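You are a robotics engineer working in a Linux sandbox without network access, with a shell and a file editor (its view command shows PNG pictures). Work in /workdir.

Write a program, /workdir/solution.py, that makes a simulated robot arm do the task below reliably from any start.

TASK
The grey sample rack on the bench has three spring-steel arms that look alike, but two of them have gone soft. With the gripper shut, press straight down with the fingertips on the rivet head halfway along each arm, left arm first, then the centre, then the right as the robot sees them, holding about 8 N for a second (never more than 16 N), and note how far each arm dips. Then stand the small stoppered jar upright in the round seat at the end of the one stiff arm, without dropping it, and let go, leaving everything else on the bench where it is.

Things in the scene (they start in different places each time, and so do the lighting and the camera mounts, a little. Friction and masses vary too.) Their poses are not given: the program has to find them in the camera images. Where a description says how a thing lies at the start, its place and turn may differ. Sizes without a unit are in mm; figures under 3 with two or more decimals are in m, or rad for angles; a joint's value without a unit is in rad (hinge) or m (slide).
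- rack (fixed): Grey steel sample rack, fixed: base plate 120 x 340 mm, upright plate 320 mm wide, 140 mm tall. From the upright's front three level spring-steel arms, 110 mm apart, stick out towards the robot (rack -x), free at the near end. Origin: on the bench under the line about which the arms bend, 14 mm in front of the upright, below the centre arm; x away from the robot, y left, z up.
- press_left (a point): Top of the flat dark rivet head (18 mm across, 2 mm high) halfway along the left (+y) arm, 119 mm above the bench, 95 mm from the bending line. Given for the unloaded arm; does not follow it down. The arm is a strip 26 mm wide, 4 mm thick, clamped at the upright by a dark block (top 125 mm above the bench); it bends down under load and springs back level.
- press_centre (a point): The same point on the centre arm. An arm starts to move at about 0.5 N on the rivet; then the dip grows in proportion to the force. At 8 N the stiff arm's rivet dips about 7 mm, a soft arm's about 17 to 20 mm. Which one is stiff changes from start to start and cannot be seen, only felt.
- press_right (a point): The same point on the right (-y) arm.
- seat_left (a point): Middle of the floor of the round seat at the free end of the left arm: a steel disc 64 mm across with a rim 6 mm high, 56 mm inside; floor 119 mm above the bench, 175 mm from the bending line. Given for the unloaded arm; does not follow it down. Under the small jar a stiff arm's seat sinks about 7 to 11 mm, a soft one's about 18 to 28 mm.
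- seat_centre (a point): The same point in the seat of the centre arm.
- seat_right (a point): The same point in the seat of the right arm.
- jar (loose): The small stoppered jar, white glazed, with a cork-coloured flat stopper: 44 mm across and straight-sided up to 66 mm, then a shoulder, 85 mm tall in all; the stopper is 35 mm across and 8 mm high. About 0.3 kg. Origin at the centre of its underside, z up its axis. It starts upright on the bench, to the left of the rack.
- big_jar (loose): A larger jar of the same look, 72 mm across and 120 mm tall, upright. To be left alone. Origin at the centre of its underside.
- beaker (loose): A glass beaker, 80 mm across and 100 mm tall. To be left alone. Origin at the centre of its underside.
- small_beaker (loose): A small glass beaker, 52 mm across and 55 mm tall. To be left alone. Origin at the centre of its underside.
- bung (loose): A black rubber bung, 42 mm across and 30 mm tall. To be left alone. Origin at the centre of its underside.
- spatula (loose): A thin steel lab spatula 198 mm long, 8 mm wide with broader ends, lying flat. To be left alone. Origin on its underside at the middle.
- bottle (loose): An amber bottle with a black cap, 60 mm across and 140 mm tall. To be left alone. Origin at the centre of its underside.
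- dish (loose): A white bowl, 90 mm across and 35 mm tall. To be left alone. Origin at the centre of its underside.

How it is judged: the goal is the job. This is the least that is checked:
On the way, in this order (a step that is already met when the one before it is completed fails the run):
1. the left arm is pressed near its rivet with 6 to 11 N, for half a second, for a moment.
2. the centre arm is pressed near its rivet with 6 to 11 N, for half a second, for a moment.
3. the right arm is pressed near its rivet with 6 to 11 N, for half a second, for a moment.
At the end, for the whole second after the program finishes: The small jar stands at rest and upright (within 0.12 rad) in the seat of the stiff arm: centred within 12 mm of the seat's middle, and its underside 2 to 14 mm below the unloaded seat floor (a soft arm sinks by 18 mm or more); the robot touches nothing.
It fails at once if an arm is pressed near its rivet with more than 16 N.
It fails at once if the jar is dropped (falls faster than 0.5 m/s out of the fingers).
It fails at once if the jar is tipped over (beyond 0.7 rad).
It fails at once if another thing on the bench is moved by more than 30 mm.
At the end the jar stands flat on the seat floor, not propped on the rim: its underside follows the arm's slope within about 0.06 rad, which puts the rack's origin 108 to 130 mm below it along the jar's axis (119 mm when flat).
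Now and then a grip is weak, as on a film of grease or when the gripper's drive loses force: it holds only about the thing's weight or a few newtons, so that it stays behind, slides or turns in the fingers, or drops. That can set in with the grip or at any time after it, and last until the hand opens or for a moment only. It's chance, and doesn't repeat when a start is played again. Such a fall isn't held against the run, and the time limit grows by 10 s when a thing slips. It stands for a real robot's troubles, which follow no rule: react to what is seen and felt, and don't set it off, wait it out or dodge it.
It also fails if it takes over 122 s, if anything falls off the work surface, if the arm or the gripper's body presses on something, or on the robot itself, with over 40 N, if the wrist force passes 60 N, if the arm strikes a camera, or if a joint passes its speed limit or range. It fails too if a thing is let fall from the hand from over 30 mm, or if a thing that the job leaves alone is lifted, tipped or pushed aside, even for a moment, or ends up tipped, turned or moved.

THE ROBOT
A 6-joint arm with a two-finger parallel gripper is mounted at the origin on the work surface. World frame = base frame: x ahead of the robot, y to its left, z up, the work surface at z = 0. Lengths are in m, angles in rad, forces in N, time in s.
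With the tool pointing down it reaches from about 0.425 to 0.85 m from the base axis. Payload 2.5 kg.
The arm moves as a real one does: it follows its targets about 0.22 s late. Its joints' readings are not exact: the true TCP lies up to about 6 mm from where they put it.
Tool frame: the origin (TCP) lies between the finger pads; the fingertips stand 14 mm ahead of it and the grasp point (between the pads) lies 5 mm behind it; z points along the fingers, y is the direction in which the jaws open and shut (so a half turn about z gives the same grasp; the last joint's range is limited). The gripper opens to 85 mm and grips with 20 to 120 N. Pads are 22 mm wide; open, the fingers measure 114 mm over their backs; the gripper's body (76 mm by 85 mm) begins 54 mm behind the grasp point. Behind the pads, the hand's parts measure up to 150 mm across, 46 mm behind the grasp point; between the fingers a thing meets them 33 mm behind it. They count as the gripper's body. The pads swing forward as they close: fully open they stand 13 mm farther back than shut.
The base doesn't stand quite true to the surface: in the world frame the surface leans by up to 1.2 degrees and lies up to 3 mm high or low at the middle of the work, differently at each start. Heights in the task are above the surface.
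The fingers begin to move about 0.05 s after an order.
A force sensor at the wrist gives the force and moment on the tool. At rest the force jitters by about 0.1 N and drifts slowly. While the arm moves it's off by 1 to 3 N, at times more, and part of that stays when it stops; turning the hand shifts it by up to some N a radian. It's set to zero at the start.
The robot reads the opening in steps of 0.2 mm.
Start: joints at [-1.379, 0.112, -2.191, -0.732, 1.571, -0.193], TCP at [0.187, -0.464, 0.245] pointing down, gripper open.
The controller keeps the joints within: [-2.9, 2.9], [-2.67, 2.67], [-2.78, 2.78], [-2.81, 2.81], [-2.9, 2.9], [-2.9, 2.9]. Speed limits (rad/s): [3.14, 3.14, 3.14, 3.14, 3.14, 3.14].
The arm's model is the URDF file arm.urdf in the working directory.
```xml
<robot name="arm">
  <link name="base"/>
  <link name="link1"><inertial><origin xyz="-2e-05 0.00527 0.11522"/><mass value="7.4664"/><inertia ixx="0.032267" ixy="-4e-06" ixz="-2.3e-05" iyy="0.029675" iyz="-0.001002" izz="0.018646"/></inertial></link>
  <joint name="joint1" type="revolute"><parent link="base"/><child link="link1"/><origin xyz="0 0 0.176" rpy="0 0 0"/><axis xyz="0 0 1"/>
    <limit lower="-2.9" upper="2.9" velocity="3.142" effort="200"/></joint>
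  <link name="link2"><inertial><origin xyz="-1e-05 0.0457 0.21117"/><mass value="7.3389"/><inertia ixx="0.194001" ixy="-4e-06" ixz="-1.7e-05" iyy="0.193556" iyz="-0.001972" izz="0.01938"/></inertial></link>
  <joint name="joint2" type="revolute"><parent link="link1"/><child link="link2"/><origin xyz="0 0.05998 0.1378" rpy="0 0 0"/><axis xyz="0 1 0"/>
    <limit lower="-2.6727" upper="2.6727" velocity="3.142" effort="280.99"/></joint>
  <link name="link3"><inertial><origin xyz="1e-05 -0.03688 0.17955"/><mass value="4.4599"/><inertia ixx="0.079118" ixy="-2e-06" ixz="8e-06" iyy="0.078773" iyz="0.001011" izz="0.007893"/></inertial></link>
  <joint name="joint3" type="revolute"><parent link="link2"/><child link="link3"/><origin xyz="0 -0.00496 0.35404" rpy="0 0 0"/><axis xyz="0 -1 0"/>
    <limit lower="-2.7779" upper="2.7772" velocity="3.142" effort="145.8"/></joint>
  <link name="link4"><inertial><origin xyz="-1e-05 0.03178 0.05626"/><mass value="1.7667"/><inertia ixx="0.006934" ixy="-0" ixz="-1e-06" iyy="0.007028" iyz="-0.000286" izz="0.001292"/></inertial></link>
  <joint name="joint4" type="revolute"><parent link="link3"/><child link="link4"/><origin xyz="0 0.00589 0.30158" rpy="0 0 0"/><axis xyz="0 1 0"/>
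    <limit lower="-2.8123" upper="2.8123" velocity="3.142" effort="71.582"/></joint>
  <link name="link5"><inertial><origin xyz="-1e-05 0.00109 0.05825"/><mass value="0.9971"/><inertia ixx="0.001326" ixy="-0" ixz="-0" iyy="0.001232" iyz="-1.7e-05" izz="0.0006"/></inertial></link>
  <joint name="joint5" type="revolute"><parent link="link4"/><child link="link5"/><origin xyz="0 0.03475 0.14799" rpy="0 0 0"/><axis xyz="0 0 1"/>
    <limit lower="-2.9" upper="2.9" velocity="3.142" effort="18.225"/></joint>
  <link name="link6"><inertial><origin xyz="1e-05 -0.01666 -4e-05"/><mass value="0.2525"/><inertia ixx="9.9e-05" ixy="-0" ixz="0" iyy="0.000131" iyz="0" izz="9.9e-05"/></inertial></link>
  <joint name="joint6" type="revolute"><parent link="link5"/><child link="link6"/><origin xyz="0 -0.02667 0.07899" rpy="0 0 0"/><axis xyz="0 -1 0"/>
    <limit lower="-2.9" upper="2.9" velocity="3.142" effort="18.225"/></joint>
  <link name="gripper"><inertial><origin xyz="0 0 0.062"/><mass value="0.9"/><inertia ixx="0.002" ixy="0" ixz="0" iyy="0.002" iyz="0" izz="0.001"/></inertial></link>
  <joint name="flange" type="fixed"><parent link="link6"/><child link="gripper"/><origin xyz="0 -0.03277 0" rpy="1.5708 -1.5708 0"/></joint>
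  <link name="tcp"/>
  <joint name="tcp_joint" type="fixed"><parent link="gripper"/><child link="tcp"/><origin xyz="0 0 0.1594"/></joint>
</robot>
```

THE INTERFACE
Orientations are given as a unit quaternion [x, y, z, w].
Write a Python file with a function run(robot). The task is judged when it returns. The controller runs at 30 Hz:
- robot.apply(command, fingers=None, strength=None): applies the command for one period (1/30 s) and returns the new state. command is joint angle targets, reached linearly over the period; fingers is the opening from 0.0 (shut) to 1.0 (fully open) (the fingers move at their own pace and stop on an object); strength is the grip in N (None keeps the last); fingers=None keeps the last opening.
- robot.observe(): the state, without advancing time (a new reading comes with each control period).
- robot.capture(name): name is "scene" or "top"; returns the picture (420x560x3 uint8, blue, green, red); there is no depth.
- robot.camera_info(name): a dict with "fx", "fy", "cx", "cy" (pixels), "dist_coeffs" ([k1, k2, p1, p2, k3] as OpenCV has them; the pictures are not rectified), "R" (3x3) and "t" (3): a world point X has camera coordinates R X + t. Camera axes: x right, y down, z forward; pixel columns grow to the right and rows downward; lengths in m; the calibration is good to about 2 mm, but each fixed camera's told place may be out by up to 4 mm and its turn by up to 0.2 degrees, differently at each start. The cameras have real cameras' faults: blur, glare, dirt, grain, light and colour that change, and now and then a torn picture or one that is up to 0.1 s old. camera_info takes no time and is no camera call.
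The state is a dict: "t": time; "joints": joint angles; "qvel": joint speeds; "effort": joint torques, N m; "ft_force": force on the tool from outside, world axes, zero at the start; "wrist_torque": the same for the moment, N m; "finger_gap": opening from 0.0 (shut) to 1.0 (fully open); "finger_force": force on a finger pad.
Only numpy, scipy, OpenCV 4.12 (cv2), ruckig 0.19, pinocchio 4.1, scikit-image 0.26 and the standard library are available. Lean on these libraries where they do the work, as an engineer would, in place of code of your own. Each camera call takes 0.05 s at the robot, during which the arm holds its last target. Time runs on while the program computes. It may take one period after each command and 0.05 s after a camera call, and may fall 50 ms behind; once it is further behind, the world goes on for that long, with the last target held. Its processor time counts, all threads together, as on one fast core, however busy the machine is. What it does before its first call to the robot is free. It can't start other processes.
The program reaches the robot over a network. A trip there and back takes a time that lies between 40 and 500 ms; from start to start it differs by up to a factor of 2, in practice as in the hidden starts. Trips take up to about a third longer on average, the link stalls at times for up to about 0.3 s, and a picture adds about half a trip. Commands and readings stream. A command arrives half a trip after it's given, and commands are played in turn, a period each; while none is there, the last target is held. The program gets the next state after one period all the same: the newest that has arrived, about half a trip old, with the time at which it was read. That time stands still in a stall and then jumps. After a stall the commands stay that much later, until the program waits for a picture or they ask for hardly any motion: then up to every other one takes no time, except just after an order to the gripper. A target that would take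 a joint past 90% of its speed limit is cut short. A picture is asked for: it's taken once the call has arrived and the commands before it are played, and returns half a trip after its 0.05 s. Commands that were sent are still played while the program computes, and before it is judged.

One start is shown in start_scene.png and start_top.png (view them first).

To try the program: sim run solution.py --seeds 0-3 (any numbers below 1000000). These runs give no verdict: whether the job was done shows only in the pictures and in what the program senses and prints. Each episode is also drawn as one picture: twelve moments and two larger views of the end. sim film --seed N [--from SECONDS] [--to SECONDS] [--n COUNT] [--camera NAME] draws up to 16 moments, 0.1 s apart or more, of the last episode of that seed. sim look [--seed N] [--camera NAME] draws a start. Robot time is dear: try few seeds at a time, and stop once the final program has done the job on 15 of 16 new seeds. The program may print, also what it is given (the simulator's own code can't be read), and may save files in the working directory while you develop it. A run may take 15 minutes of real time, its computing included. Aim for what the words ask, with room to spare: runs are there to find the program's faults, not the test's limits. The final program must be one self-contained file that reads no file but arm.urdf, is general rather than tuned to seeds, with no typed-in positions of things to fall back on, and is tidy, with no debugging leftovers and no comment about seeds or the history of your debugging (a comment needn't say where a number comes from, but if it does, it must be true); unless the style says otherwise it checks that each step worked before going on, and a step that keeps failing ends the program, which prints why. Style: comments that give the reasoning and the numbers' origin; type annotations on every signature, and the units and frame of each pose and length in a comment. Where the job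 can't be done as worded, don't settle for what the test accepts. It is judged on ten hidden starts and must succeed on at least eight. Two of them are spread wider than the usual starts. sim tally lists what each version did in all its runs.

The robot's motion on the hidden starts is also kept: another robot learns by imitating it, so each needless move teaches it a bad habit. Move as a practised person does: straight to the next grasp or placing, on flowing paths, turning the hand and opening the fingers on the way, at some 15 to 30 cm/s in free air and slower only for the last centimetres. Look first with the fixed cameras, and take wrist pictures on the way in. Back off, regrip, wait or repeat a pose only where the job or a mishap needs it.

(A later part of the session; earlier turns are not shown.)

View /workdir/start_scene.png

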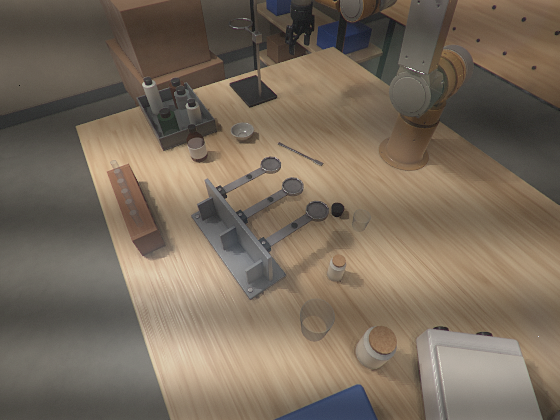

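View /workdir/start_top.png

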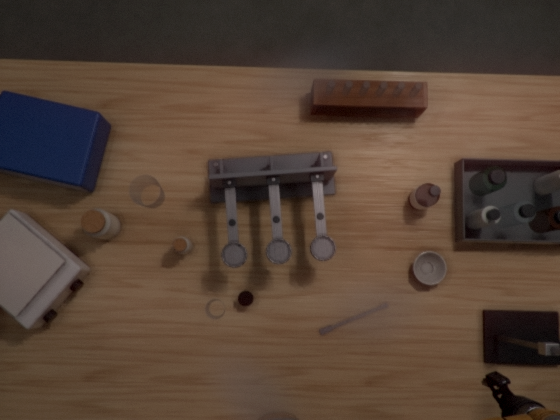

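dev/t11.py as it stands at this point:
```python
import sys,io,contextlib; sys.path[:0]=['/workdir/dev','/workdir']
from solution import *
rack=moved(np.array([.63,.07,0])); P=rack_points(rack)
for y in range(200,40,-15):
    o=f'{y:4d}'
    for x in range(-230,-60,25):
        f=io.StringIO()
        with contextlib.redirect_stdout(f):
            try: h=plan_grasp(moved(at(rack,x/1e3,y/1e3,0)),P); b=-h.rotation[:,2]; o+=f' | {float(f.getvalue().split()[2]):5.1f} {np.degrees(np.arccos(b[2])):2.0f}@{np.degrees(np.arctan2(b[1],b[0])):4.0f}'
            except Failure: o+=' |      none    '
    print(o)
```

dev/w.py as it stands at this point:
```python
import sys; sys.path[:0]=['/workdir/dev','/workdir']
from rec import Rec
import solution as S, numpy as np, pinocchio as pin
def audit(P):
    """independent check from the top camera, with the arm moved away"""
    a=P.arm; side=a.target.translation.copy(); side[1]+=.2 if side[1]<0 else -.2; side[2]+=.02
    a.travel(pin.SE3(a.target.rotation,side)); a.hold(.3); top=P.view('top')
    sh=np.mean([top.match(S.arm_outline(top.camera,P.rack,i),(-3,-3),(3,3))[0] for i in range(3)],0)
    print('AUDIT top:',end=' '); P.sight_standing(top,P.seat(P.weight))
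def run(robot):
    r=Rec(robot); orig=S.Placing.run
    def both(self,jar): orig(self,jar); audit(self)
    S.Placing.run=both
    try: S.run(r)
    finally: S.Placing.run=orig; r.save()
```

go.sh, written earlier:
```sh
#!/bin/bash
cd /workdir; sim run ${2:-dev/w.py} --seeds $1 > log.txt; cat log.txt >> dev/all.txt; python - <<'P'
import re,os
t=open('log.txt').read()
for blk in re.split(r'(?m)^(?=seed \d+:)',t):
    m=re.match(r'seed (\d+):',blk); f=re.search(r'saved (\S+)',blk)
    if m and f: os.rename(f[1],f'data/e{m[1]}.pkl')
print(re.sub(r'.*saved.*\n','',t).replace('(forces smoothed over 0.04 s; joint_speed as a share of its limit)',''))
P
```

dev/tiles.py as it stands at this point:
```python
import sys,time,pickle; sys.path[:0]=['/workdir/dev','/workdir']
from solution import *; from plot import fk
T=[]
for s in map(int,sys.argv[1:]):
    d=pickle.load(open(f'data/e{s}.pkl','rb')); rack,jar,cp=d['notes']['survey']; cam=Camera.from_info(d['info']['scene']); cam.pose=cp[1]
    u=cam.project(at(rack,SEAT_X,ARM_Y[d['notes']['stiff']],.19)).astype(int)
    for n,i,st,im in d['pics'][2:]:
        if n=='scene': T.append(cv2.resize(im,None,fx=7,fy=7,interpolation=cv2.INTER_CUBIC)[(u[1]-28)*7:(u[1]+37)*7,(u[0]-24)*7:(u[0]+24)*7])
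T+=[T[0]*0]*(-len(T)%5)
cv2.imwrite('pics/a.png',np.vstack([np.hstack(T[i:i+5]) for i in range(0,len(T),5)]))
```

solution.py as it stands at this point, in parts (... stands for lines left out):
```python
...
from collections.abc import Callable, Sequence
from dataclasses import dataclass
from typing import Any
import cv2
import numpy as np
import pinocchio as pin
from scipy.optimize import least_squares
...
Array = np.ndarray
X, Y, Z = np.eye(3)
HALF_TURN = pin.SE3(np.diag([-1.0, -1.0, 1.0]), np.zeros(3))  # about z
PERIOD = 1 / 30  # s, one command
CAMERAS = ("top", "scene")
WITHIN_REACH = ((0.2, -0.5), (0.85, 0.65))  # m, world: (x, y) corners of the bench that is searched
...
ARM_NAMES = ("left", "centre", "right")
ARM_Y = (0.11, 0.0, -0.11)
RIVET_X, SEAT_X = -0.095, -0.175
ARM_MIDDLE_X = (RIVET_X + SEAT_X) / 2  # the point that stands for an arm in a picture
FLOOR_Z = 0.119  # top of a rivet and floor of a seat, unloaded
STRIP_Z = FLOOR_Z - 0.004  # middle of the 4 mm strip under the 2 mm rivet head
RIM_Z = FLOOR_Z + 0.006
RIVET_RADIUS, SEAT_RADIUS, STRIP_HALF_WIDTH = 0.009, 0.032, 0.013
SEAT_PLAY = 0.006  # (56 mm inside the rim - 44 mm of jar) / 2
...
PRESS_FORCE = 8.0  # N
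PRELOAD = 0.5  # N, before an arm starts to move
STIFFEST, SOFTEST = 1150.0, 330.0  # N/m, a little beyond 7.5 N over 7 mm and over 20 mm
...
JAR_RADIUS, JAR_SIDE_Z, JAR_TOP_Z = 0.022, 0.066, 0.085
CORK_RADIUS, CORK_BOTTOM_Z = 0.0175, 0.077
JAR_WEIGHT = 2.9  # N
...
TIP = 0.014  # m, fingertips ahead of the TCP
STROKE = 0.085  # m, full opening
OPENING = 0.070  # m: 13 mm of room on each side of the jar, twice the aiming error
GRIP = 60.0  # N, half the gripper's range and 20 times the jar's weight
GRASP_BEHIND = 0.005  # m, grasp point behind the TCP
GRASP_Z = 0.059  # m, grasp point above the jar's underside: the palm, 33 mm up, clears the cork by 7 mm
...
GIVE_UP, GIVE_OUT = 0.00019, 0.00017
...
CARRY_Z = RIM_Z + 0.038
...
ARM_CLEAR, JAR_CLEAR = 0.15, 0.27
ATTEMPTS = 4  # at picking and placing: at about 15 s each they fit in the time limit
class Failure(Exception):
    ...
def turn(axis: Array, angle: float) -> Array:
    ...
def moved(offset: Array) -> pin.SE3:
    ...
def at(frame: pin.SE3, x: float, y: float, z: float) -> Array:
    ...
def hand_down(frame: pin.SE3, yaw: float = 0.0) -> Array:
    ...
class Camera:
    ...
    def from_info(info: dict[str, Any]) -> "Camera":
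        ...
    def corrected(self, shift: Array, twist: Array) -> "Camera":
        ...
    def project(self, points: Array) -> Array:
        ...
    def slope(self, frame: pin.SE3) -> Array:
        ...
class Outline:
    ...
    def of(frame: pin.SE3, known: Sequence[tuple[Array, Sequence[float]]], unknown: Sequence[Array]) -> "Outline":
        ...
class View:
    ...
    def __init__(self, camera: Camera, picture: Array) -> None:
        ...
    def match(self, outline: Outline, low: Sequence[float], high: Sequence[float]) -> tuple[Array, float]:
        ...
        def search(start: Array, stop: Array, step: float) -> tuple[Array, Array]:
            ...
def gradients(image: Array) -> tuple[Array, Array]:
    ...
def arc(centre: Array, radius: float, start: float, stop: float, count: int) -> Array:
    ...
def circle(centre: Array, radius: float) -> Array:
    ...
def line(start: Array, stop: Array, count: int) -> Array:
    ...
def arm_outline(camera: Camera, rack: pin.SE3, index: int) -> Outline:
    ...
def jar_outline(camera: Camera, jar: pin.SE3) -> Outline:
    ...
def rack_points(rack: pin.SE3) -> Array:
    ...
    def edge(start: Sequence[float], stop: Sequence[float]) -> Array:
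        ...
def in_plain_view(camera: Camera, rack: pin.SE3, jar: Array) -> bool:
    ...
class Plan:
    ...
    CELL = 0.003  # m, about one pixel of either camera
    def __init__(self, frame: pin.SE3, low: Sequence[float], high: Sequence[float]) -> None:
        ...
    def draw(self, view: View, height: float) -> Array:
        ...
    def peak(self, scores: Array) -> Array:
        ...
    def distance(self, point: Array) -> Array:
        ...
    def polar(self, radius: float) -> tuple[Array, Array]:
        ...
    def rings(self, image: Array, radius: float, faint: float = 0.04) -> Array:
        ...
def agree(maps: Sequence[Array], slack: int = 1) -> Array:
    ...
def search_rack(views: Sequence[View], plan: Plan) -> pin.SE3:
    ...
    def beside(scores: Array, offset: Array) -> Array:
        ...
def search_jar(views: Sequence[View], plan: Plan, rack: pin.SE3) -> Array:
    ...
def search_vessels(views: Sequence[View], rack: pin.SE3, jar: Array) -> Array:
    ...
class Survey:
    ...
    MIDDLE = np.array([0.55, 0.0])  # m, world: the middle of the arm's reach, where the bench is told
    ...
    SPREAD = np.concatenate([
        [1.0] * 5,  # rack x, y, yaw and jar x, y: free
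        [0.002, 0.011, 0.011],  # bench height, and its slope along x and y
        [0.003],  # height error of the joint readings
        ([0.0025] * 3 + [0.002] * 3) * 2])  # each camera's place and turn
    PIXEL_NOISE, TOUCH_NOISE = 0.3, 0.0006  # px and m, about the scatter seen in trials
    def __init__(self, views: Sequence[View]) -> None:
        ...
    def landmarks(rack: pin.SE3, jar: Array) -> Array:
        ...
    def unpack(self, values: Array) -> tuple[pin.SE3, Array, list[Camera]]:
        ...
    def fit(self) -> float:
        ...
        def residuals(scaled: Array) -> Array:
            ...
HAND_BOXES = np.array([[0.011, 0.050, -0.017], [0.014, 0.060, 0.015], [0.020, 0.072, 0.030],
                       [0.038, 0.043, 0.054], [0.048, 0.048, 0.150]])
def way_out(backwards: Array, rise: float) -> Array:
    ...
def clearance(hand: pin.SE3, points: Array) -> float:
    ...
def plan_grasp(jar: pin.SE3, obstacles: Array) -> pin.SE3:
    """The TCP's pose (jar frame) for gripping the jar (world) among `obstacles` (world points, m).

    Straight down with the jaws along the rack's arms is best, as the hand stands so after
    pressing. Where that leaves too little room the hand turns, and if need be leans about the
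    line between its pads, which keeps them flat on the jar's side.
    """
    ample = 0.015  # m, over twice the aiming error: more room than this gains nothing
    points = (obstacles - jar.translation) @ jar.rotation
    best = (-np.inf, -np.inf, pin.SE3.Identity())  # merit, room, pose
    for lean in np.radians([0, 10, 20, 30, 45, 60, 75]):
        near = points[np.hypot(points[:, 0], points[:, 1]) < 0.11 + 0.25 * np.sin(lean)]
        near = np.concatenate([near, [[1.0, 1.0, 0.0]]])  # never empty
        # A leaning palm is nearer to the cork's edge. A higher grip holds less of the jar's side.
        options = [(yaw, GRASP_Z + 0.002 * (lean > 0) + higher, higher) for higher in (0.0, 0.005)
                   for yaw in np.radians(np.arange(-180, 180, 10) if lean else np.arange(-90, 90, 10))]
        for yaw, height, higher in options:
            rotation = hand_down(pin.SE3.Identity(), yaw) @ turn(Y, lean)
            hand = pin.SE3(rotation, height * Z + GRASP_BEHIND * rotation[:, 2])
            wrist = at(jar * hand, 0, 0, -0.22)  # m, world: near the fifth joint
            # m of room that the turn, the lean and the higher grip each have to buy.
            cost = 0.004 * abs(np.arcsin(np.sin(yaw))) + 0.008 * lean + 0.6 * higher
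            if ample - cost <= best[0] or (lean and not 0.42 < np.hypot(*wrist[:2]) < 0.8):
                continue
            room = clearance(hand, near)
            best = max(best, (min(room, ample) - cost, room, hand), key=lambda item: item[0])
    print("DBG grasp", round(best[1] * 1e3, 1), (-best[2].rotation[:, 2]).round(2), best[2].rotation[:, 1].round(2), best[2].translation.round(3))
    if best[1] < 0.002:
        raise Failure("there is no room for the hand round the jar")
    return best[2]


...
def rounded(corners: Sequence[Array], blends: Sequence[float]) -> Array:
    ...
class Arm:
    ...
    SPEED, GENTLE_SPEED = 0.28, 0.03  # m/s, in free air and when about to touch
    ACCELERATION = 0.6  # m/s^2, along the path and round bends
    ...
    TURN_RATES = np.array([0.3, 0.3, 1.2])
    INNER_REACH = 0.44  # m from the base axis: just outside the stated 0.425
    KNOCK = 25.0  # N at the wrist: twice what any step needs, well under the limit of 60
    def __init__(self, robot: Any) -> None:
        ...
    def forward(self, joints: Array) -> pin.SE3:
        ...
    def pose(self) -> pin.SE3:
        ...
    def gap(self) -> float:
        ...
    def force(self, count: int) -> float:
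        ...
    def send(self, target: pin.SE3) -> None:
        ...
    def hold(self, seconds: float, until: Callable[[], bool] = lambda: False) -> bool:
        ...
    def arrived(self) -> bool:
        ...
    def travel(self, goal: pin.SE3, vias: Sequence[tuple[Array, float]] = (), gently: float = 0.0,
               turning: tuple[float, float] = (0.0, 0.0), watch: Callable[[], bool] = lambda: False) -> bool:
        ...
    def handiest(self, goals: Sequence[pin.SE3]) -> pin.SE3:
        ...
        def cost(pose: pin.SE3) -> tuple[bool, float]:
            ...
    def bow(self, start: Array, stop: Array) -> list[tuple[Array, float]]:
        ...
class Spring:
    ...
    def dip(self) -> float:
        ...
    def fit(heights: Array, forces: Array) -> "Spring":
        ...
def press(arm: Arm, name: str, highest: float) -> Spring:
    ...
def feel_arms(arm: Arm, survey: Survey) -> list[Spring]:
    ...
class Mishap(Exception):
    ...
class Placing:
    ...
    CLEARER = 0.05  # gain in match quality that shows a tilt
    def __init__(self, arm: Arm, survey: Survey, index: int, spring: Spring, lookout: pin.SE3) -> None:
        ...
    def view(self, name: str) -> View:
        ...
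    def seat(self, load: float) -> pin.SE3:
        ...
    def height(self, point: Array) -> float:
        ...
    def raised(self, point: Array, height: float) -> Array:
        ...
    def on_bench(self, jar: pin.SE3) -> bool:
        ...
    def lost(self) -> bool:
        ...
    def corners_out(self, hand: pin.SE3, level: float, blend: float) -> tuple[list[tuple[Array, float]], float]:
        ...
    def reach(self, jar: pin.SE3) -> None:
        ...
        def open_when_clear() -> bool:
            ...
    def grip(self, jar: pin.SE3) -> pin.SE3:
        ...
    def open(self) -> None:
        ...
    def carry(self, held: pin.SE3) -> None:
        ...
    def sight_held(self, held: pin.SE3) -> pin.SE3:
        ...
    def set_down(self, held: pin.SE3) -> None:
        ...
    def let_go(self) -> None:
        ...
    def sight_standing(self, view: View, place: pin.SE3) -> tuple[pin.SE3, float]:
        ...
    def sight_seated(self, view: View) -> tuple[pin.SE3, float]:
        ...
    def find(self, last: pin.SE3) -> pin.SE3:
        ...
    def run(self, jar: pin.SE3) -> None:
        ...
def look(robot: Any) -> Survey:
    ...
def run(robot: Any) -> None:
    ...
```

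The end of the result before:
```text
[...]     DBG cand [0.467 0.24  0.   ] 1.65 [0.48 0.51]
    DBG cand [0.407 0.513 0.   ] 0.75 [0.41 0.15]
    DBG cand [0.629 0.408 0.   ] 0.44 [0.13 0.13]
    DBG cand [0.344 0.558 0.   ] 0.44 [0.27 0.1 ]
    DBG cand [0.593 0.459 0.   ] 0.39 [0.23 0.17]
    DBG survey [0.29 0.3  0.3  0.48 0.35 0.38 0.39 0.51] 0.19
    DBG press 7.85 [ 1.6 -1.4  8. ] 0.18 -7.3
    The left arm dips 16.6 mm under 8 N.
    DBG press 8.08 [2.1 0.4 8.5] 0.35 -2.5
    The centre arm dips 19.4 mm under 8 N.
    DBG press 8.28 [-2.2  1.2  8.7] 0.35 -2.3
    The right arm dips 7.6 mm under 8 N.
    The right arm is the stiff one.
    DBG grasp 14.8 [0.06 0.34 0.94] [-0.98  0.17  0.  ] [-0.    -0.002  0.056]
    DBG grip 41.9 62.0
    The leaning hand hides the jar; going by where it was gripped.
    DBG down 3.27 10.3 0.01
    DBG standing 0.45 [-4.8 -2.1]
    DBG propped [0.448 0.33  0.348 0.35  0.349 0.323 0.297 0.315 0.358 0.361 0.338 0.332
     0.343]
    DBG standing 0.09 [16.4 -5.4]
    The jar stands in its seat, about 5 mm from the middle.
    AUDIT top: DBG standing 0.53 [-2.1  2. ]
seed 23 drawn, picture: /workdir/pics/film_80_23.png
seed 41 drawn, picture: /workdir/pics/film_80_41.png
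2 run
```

```bash
cd /workdir; sim film --seed 23 --from 17 --to 28 --n 16 --camera scene
```

View /workdir/pics/film_80_23.png

View /workdir/pics/a.png

```text
picture: /workdir/pics/part_0_23.png
```

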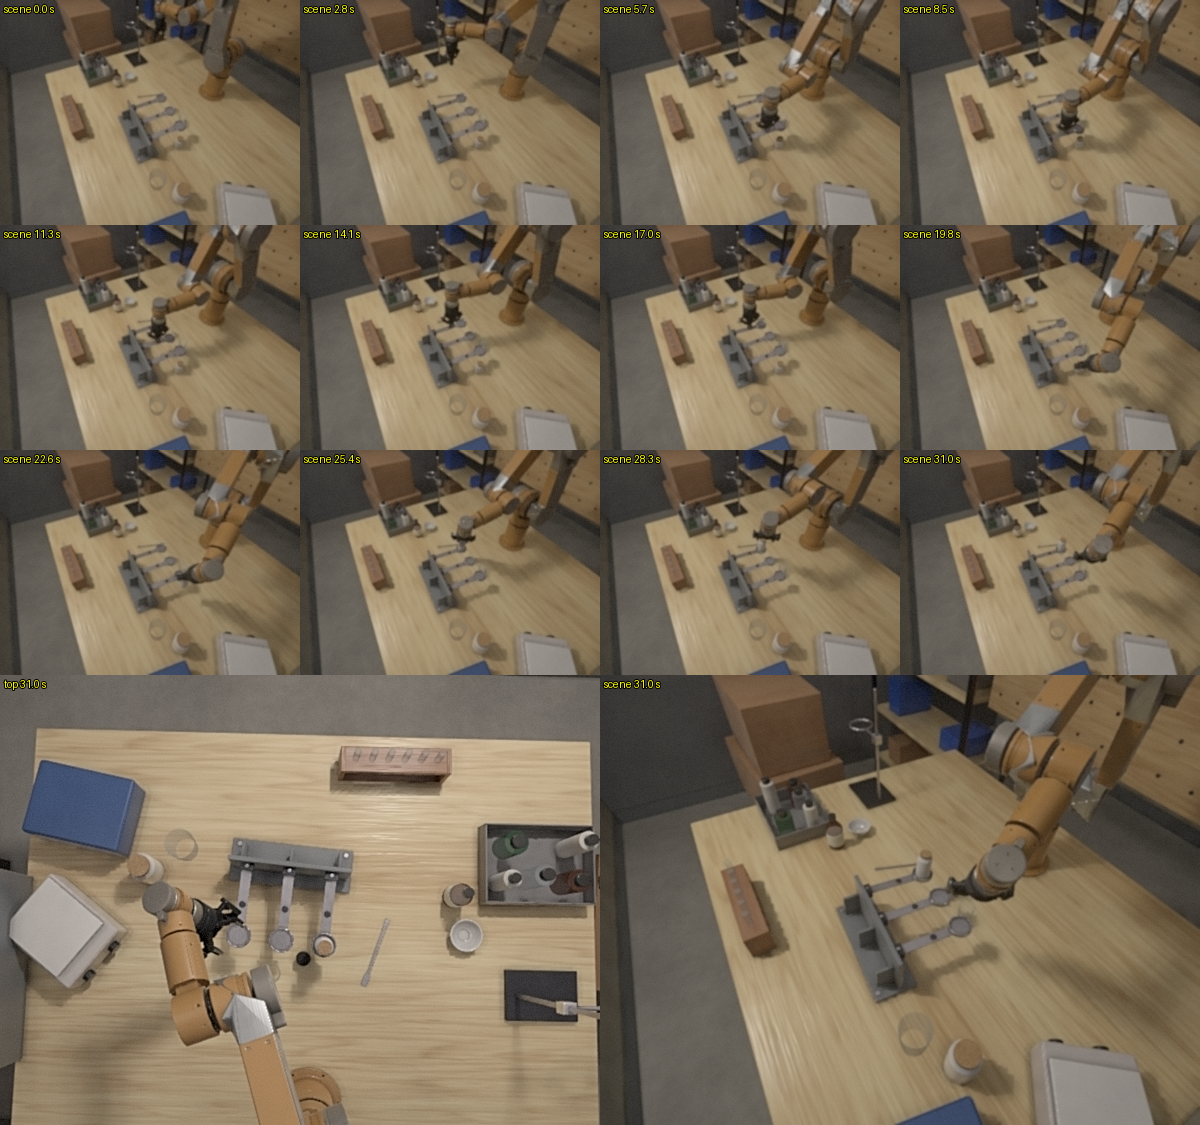

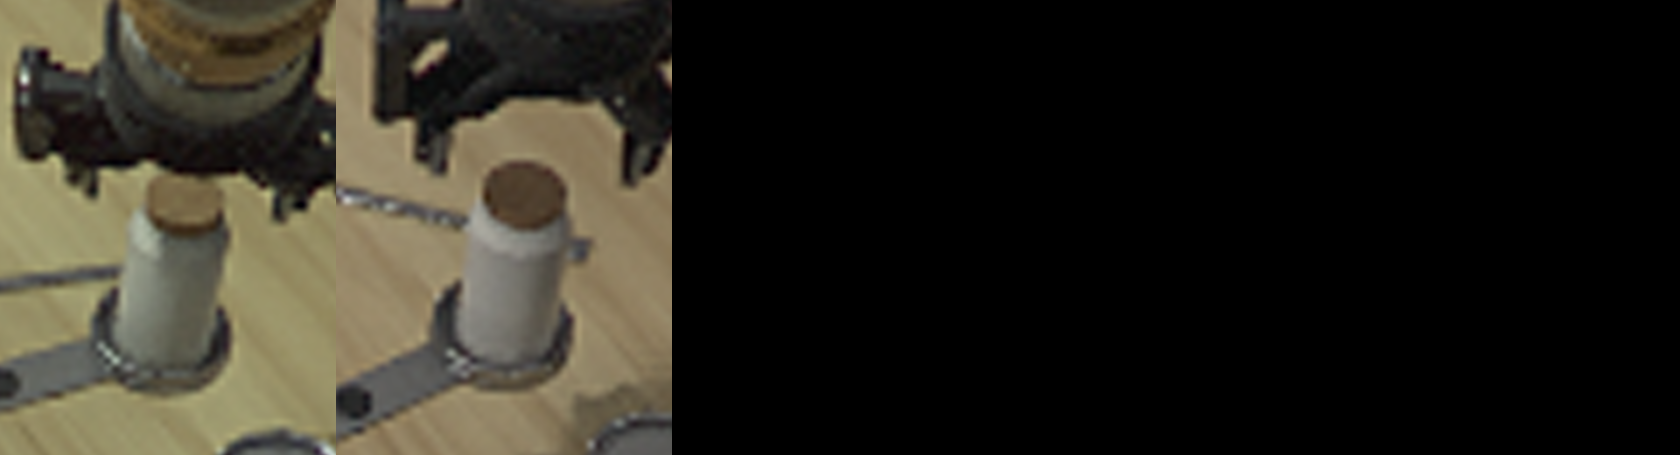

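```bash
cd /workdir; sed -i 's/45, 60, 75\])/45, 60])/' solution.py; python dev/t11.py; cat > dev/t12.py <<'E'
import sys,io,contextlib; sys.path[:0]=['/workdir/dev','/workdir']
import solution as S
from solution import *
P=rack_points(pin.SE3.Identity()); B=S.HAND_BOXES.copy()
for jar in([-.09,.088,0],[-.09,.065,0],[-.13,.07,0]):
  pts=P-jar; print(jar)
  for lean in(0,10,15,20,25,30):
    for h in(.061,.066,.07):
        R=hand_down(pin.SE3.Identity(),np.pi)@turn(Y,np.radians(lean))
        if R[1,2]<0: R=hand_down(pin.SE3.Identity(),0)@turn(Y,np.radians(lean))
        hand=pin.SE3(R,h*Z+.005*R[:,2]); o=[]
        for k in range(5):
            S.HAND_BOXES=B[k:k+1]; o.append(round(clearance(hand,pts)*1e3,1))
        print(lean,h,o)
E
python dev/t12.py; cat > dev/lean.py <<'E'
import sys; sys.path[:0]=['/workdir/dev','/workdir']
import w, solution as S
def run(robot):
    o=S.Placing.sight_held
    def f(P,held): P.view('scene'); P.arm.robot.notes['held']=held; return o(P,held)
    S.Placing.sight_held=f
    try: w.run(robot)
    finally: S.Placing.sight_held=o
E
dev/go.sh 23,41 dev/lean.py | egrep "seed|stand|down"; python dev/tiles.py 23 41
```

View /workdir/pics/a.png

```text
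 200 |  21.4  0@-180 |  20.0  0@-180 |  20.0  0@-180 |  20.0  0@-180 |  20.1  0@-180 |  26.7  0@-180 |  29.7  0@-180
 185 |  19.4  0@-180 |  15.5 10@  90 |  15.5 10@  90 |  15.5 10@  90 |  15.6 10@  90 |  14.4  0@-180 |  22.6  0@-180
 170 |  15.8 10@ 110 |  15.2 20@ 100 |  18.0 30@  90 |  20.4 30@  90 |  17.8 20@  80 |  18.6 20@  90 |  19.0 10@  90
 155 |  17.2 20@ 120 |  16.3 45@  90 |  14.7 45@  90 |  16.3 45@  90 |  14.5 30@  80 |  15.9 30@  90 |  15.7 20@  90
 140 |  15.7 30@ 120 |  14.5 60@  90 |  11.4 60@  90 |  14.0 60@  90 |  16.3 45@  80 |  15.4 45@  90 |  16.3 45@  90
 125 |  16.3 45@ 120 |  13.5 60@ 130 |   7.8 60@  90 |   7.8 60@  90 |  14.5 60@  80 |  14.5 60@  90 |  14.5 60@  90
 110 |  14.8 45@ 130 |   7.4 60@ 110 |      none     |      none     |   5.5 60@  80 |   7.8 60@  90 |   7.8 60@  90
  95 |  12.7 60@ 120 |   5.5 60@ 130 |      none     |      none     |      none     |      none     |      none    
  80 |   5.7 60@ 120 |      none     |      none     |      none     |      none     |      none     |   4.7 20@ -90
  65 |   3.3 60@ 120 |      none     |      none     |      none     |      none     |      none     |   3.1 10@ -90
  50 |      none     |      none     |      none     |      none     |      none     |      none     |      none    
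[-0.09, 0.088, 0]
0 0.061 [-12.7, -12.7, -14.0, -12.7, -12.7]
0 0.066 [-12.7, -12.7, -14.0, -12.7, -12.7]
0 0.07 [-12.7, -12.7, -14.0, -12.7, -12.7]
10 0.061 [-5.5, -5.5, -9.6, -5.5, -5.5]
10 0.066 [-5.5, -5.5, -9.6, -5.5, -5.5]
10 0.07 [-5.5, -5.5, -9.6, -5.5, -5.5]
15 0.061 [-1.7, -1.7, -7.1, -1.7, -1.7]
15 0.066 [-1.7, -1.7, -8.4, -1.7, -1.7]
15 0.07 [-1.7, -1.7, -9.5, -1.7, -1.7]
20 0.061 [2.3, 2.3, -3.0, 2.3, 2.3]
20 0.066 [2.3, 2.3, -4.5, 2.3, 2.3]
20 0.07 [2.3, 2.3, -5.9, 2.3, 2.3]
25 0.061 [4.5, 4.5, -3.0, 4.5, 4.5]
25 0.066 [4.5, 4.5, -3.0, 4.5, 4.5]
25 0.07 [4.5, 4.3, -3.0, 4.5, 4.5]
30 0.061 [-5.1, -5.1, -5.1, -5.1, -5.1]
30 0.066 [-5.1, -5.1, -5.1, -5.1, -5.1]
30 0.07 [-5.1, -5.1, -5.1, -5.1, -5.1]
[-0.09, 0.065, 0]
0 0.061 [10.1, 8.7, -2.7, -4.0, 10.1]
0 0.066 [10.1, 8.7, -2.7, 1.0, 10.1]
0 0.07 [10.1, 8.7, -2.7, 5.0, 10.1]
10 0.061 [8.1, 8.1, 5.3, 3.1, 8.1]
10 0.066 [8.1, 8.1, 5.1, 4.0, 8.1]
10 0.07 [8.1, 8.1, 4.5, 4.7, 8.1]
15 0.061 [2.2, 2.2, -0.5, -2.8, 2.2]
15 0.066 [2.2, 2.2, 0.7, -1.5, 2.2]
15 0.07 [2.2, 2.2, 1.8, -0.5, 2.2]
20 0.061 [-7.7, -7.7, -7.7, -9.0, -7.7]
20 0.066 [-7.7, -7.7, -7.7, -7.7, -7.7]
20 0.07 [-7.7, -7.7, -7.7, -7.7, -7.7]
25 0.061 [-14.8, -14.8, -14.8, -15.4, -14.8]
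25 0.066 [-14.8, -14.8, -14.8, -14.8, -14.8]
25 0.07 [-14.8, -14.8, -14.8, -14.8, -14.8]
30 0.061 [-16.1, -16.1, -16.1, -22.0, -16.1]
30 0.066 [-16.1, -16.1, -16.1, -17.9, -16.1]
30 0.07 [-16.1, -16.1, -16.1, -16.1, -16.1]
[-0.13, 0.07, 0]
0 0.061 [-3.0, -6.0, -12.0, -10.0, 5.2]
0 0.066 [-3.0, -6.0, -12.0, -5.0, 5.2]
0 0.07 [-3.0, -6.0, -12.0, -1.0, 5.2]
10 0.061 [5.9, 2.9, -3.1, -7.5, 8.7]
10 0.066 [5.0, 2.0, -4.0, -6.6, 8.7]
10 0.07 [4.3, 1.3, -4.7, -6.3, 8.7]
15 0.061 [4.3, 4.3, 0.1, -13.7, 4.3]
15 0.066 [4.3, 4.3, -0.1, -12.4, 4.3]
15 0.07 [4.3, 4.3, -1.1, -10.1, 4.3]
20 0.061 [-2.6, -2.6, -6.2, -15.4, -2.6]
20 0.066 [-2.6, -2.6, -4.5, -14.0, -2.6]
20 0.07 [-2.6, -2.6, -3.1, -12.3, -2.6]
25 0.061 [-12.8, -12.8, -12.8, -20.6, -12.8]
25 0.066 [-12.8, -12.8, -12.8, -19.5, -12.8]
25 0.07 [-12.8, -12.8, -12.8, -15.9, -12.8]
30 0.061 [-18.0, -18.0, -19.1, -23.2, -18.0]
30 0.066 [-18.0, -18.0, -18.0, -20.7, -18.0]
30 0.07 [-18.0, -18.0, -18.0, -18.7, -18.0]
seed 23: ran (31.44 s, 0.33 s of it while the program computed)
    DBG down 2.47 7.5 0.18
    DBG standing 0.38 [-0.6  3. ]
    DBG standing 0.11 [ 10.2 -11.4]
    The jar stands in its seat, about 3 mm from the middle.
    AUDIT top: DBG standing 0.44 [-5.5  0.6]
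seed 41: ran (31.9 s, 0.27 s of it while the program computed)
    DBG down 3.36 10.6 -0.16
    DBG standing 0.45 [-4.8 -2.1]
    DBG standing 0.08 [19.3  1.4]
    The jar stands in its seat, about 5 mm from the middle.
    AUDIT top: DBG standing 0.52 [-2.1  2. ]
seed 23 drawn, picture: /workdir/pics/film_82_23.png
seed 41 drawn, picture: /workdir/pics/film_82_41.png
```

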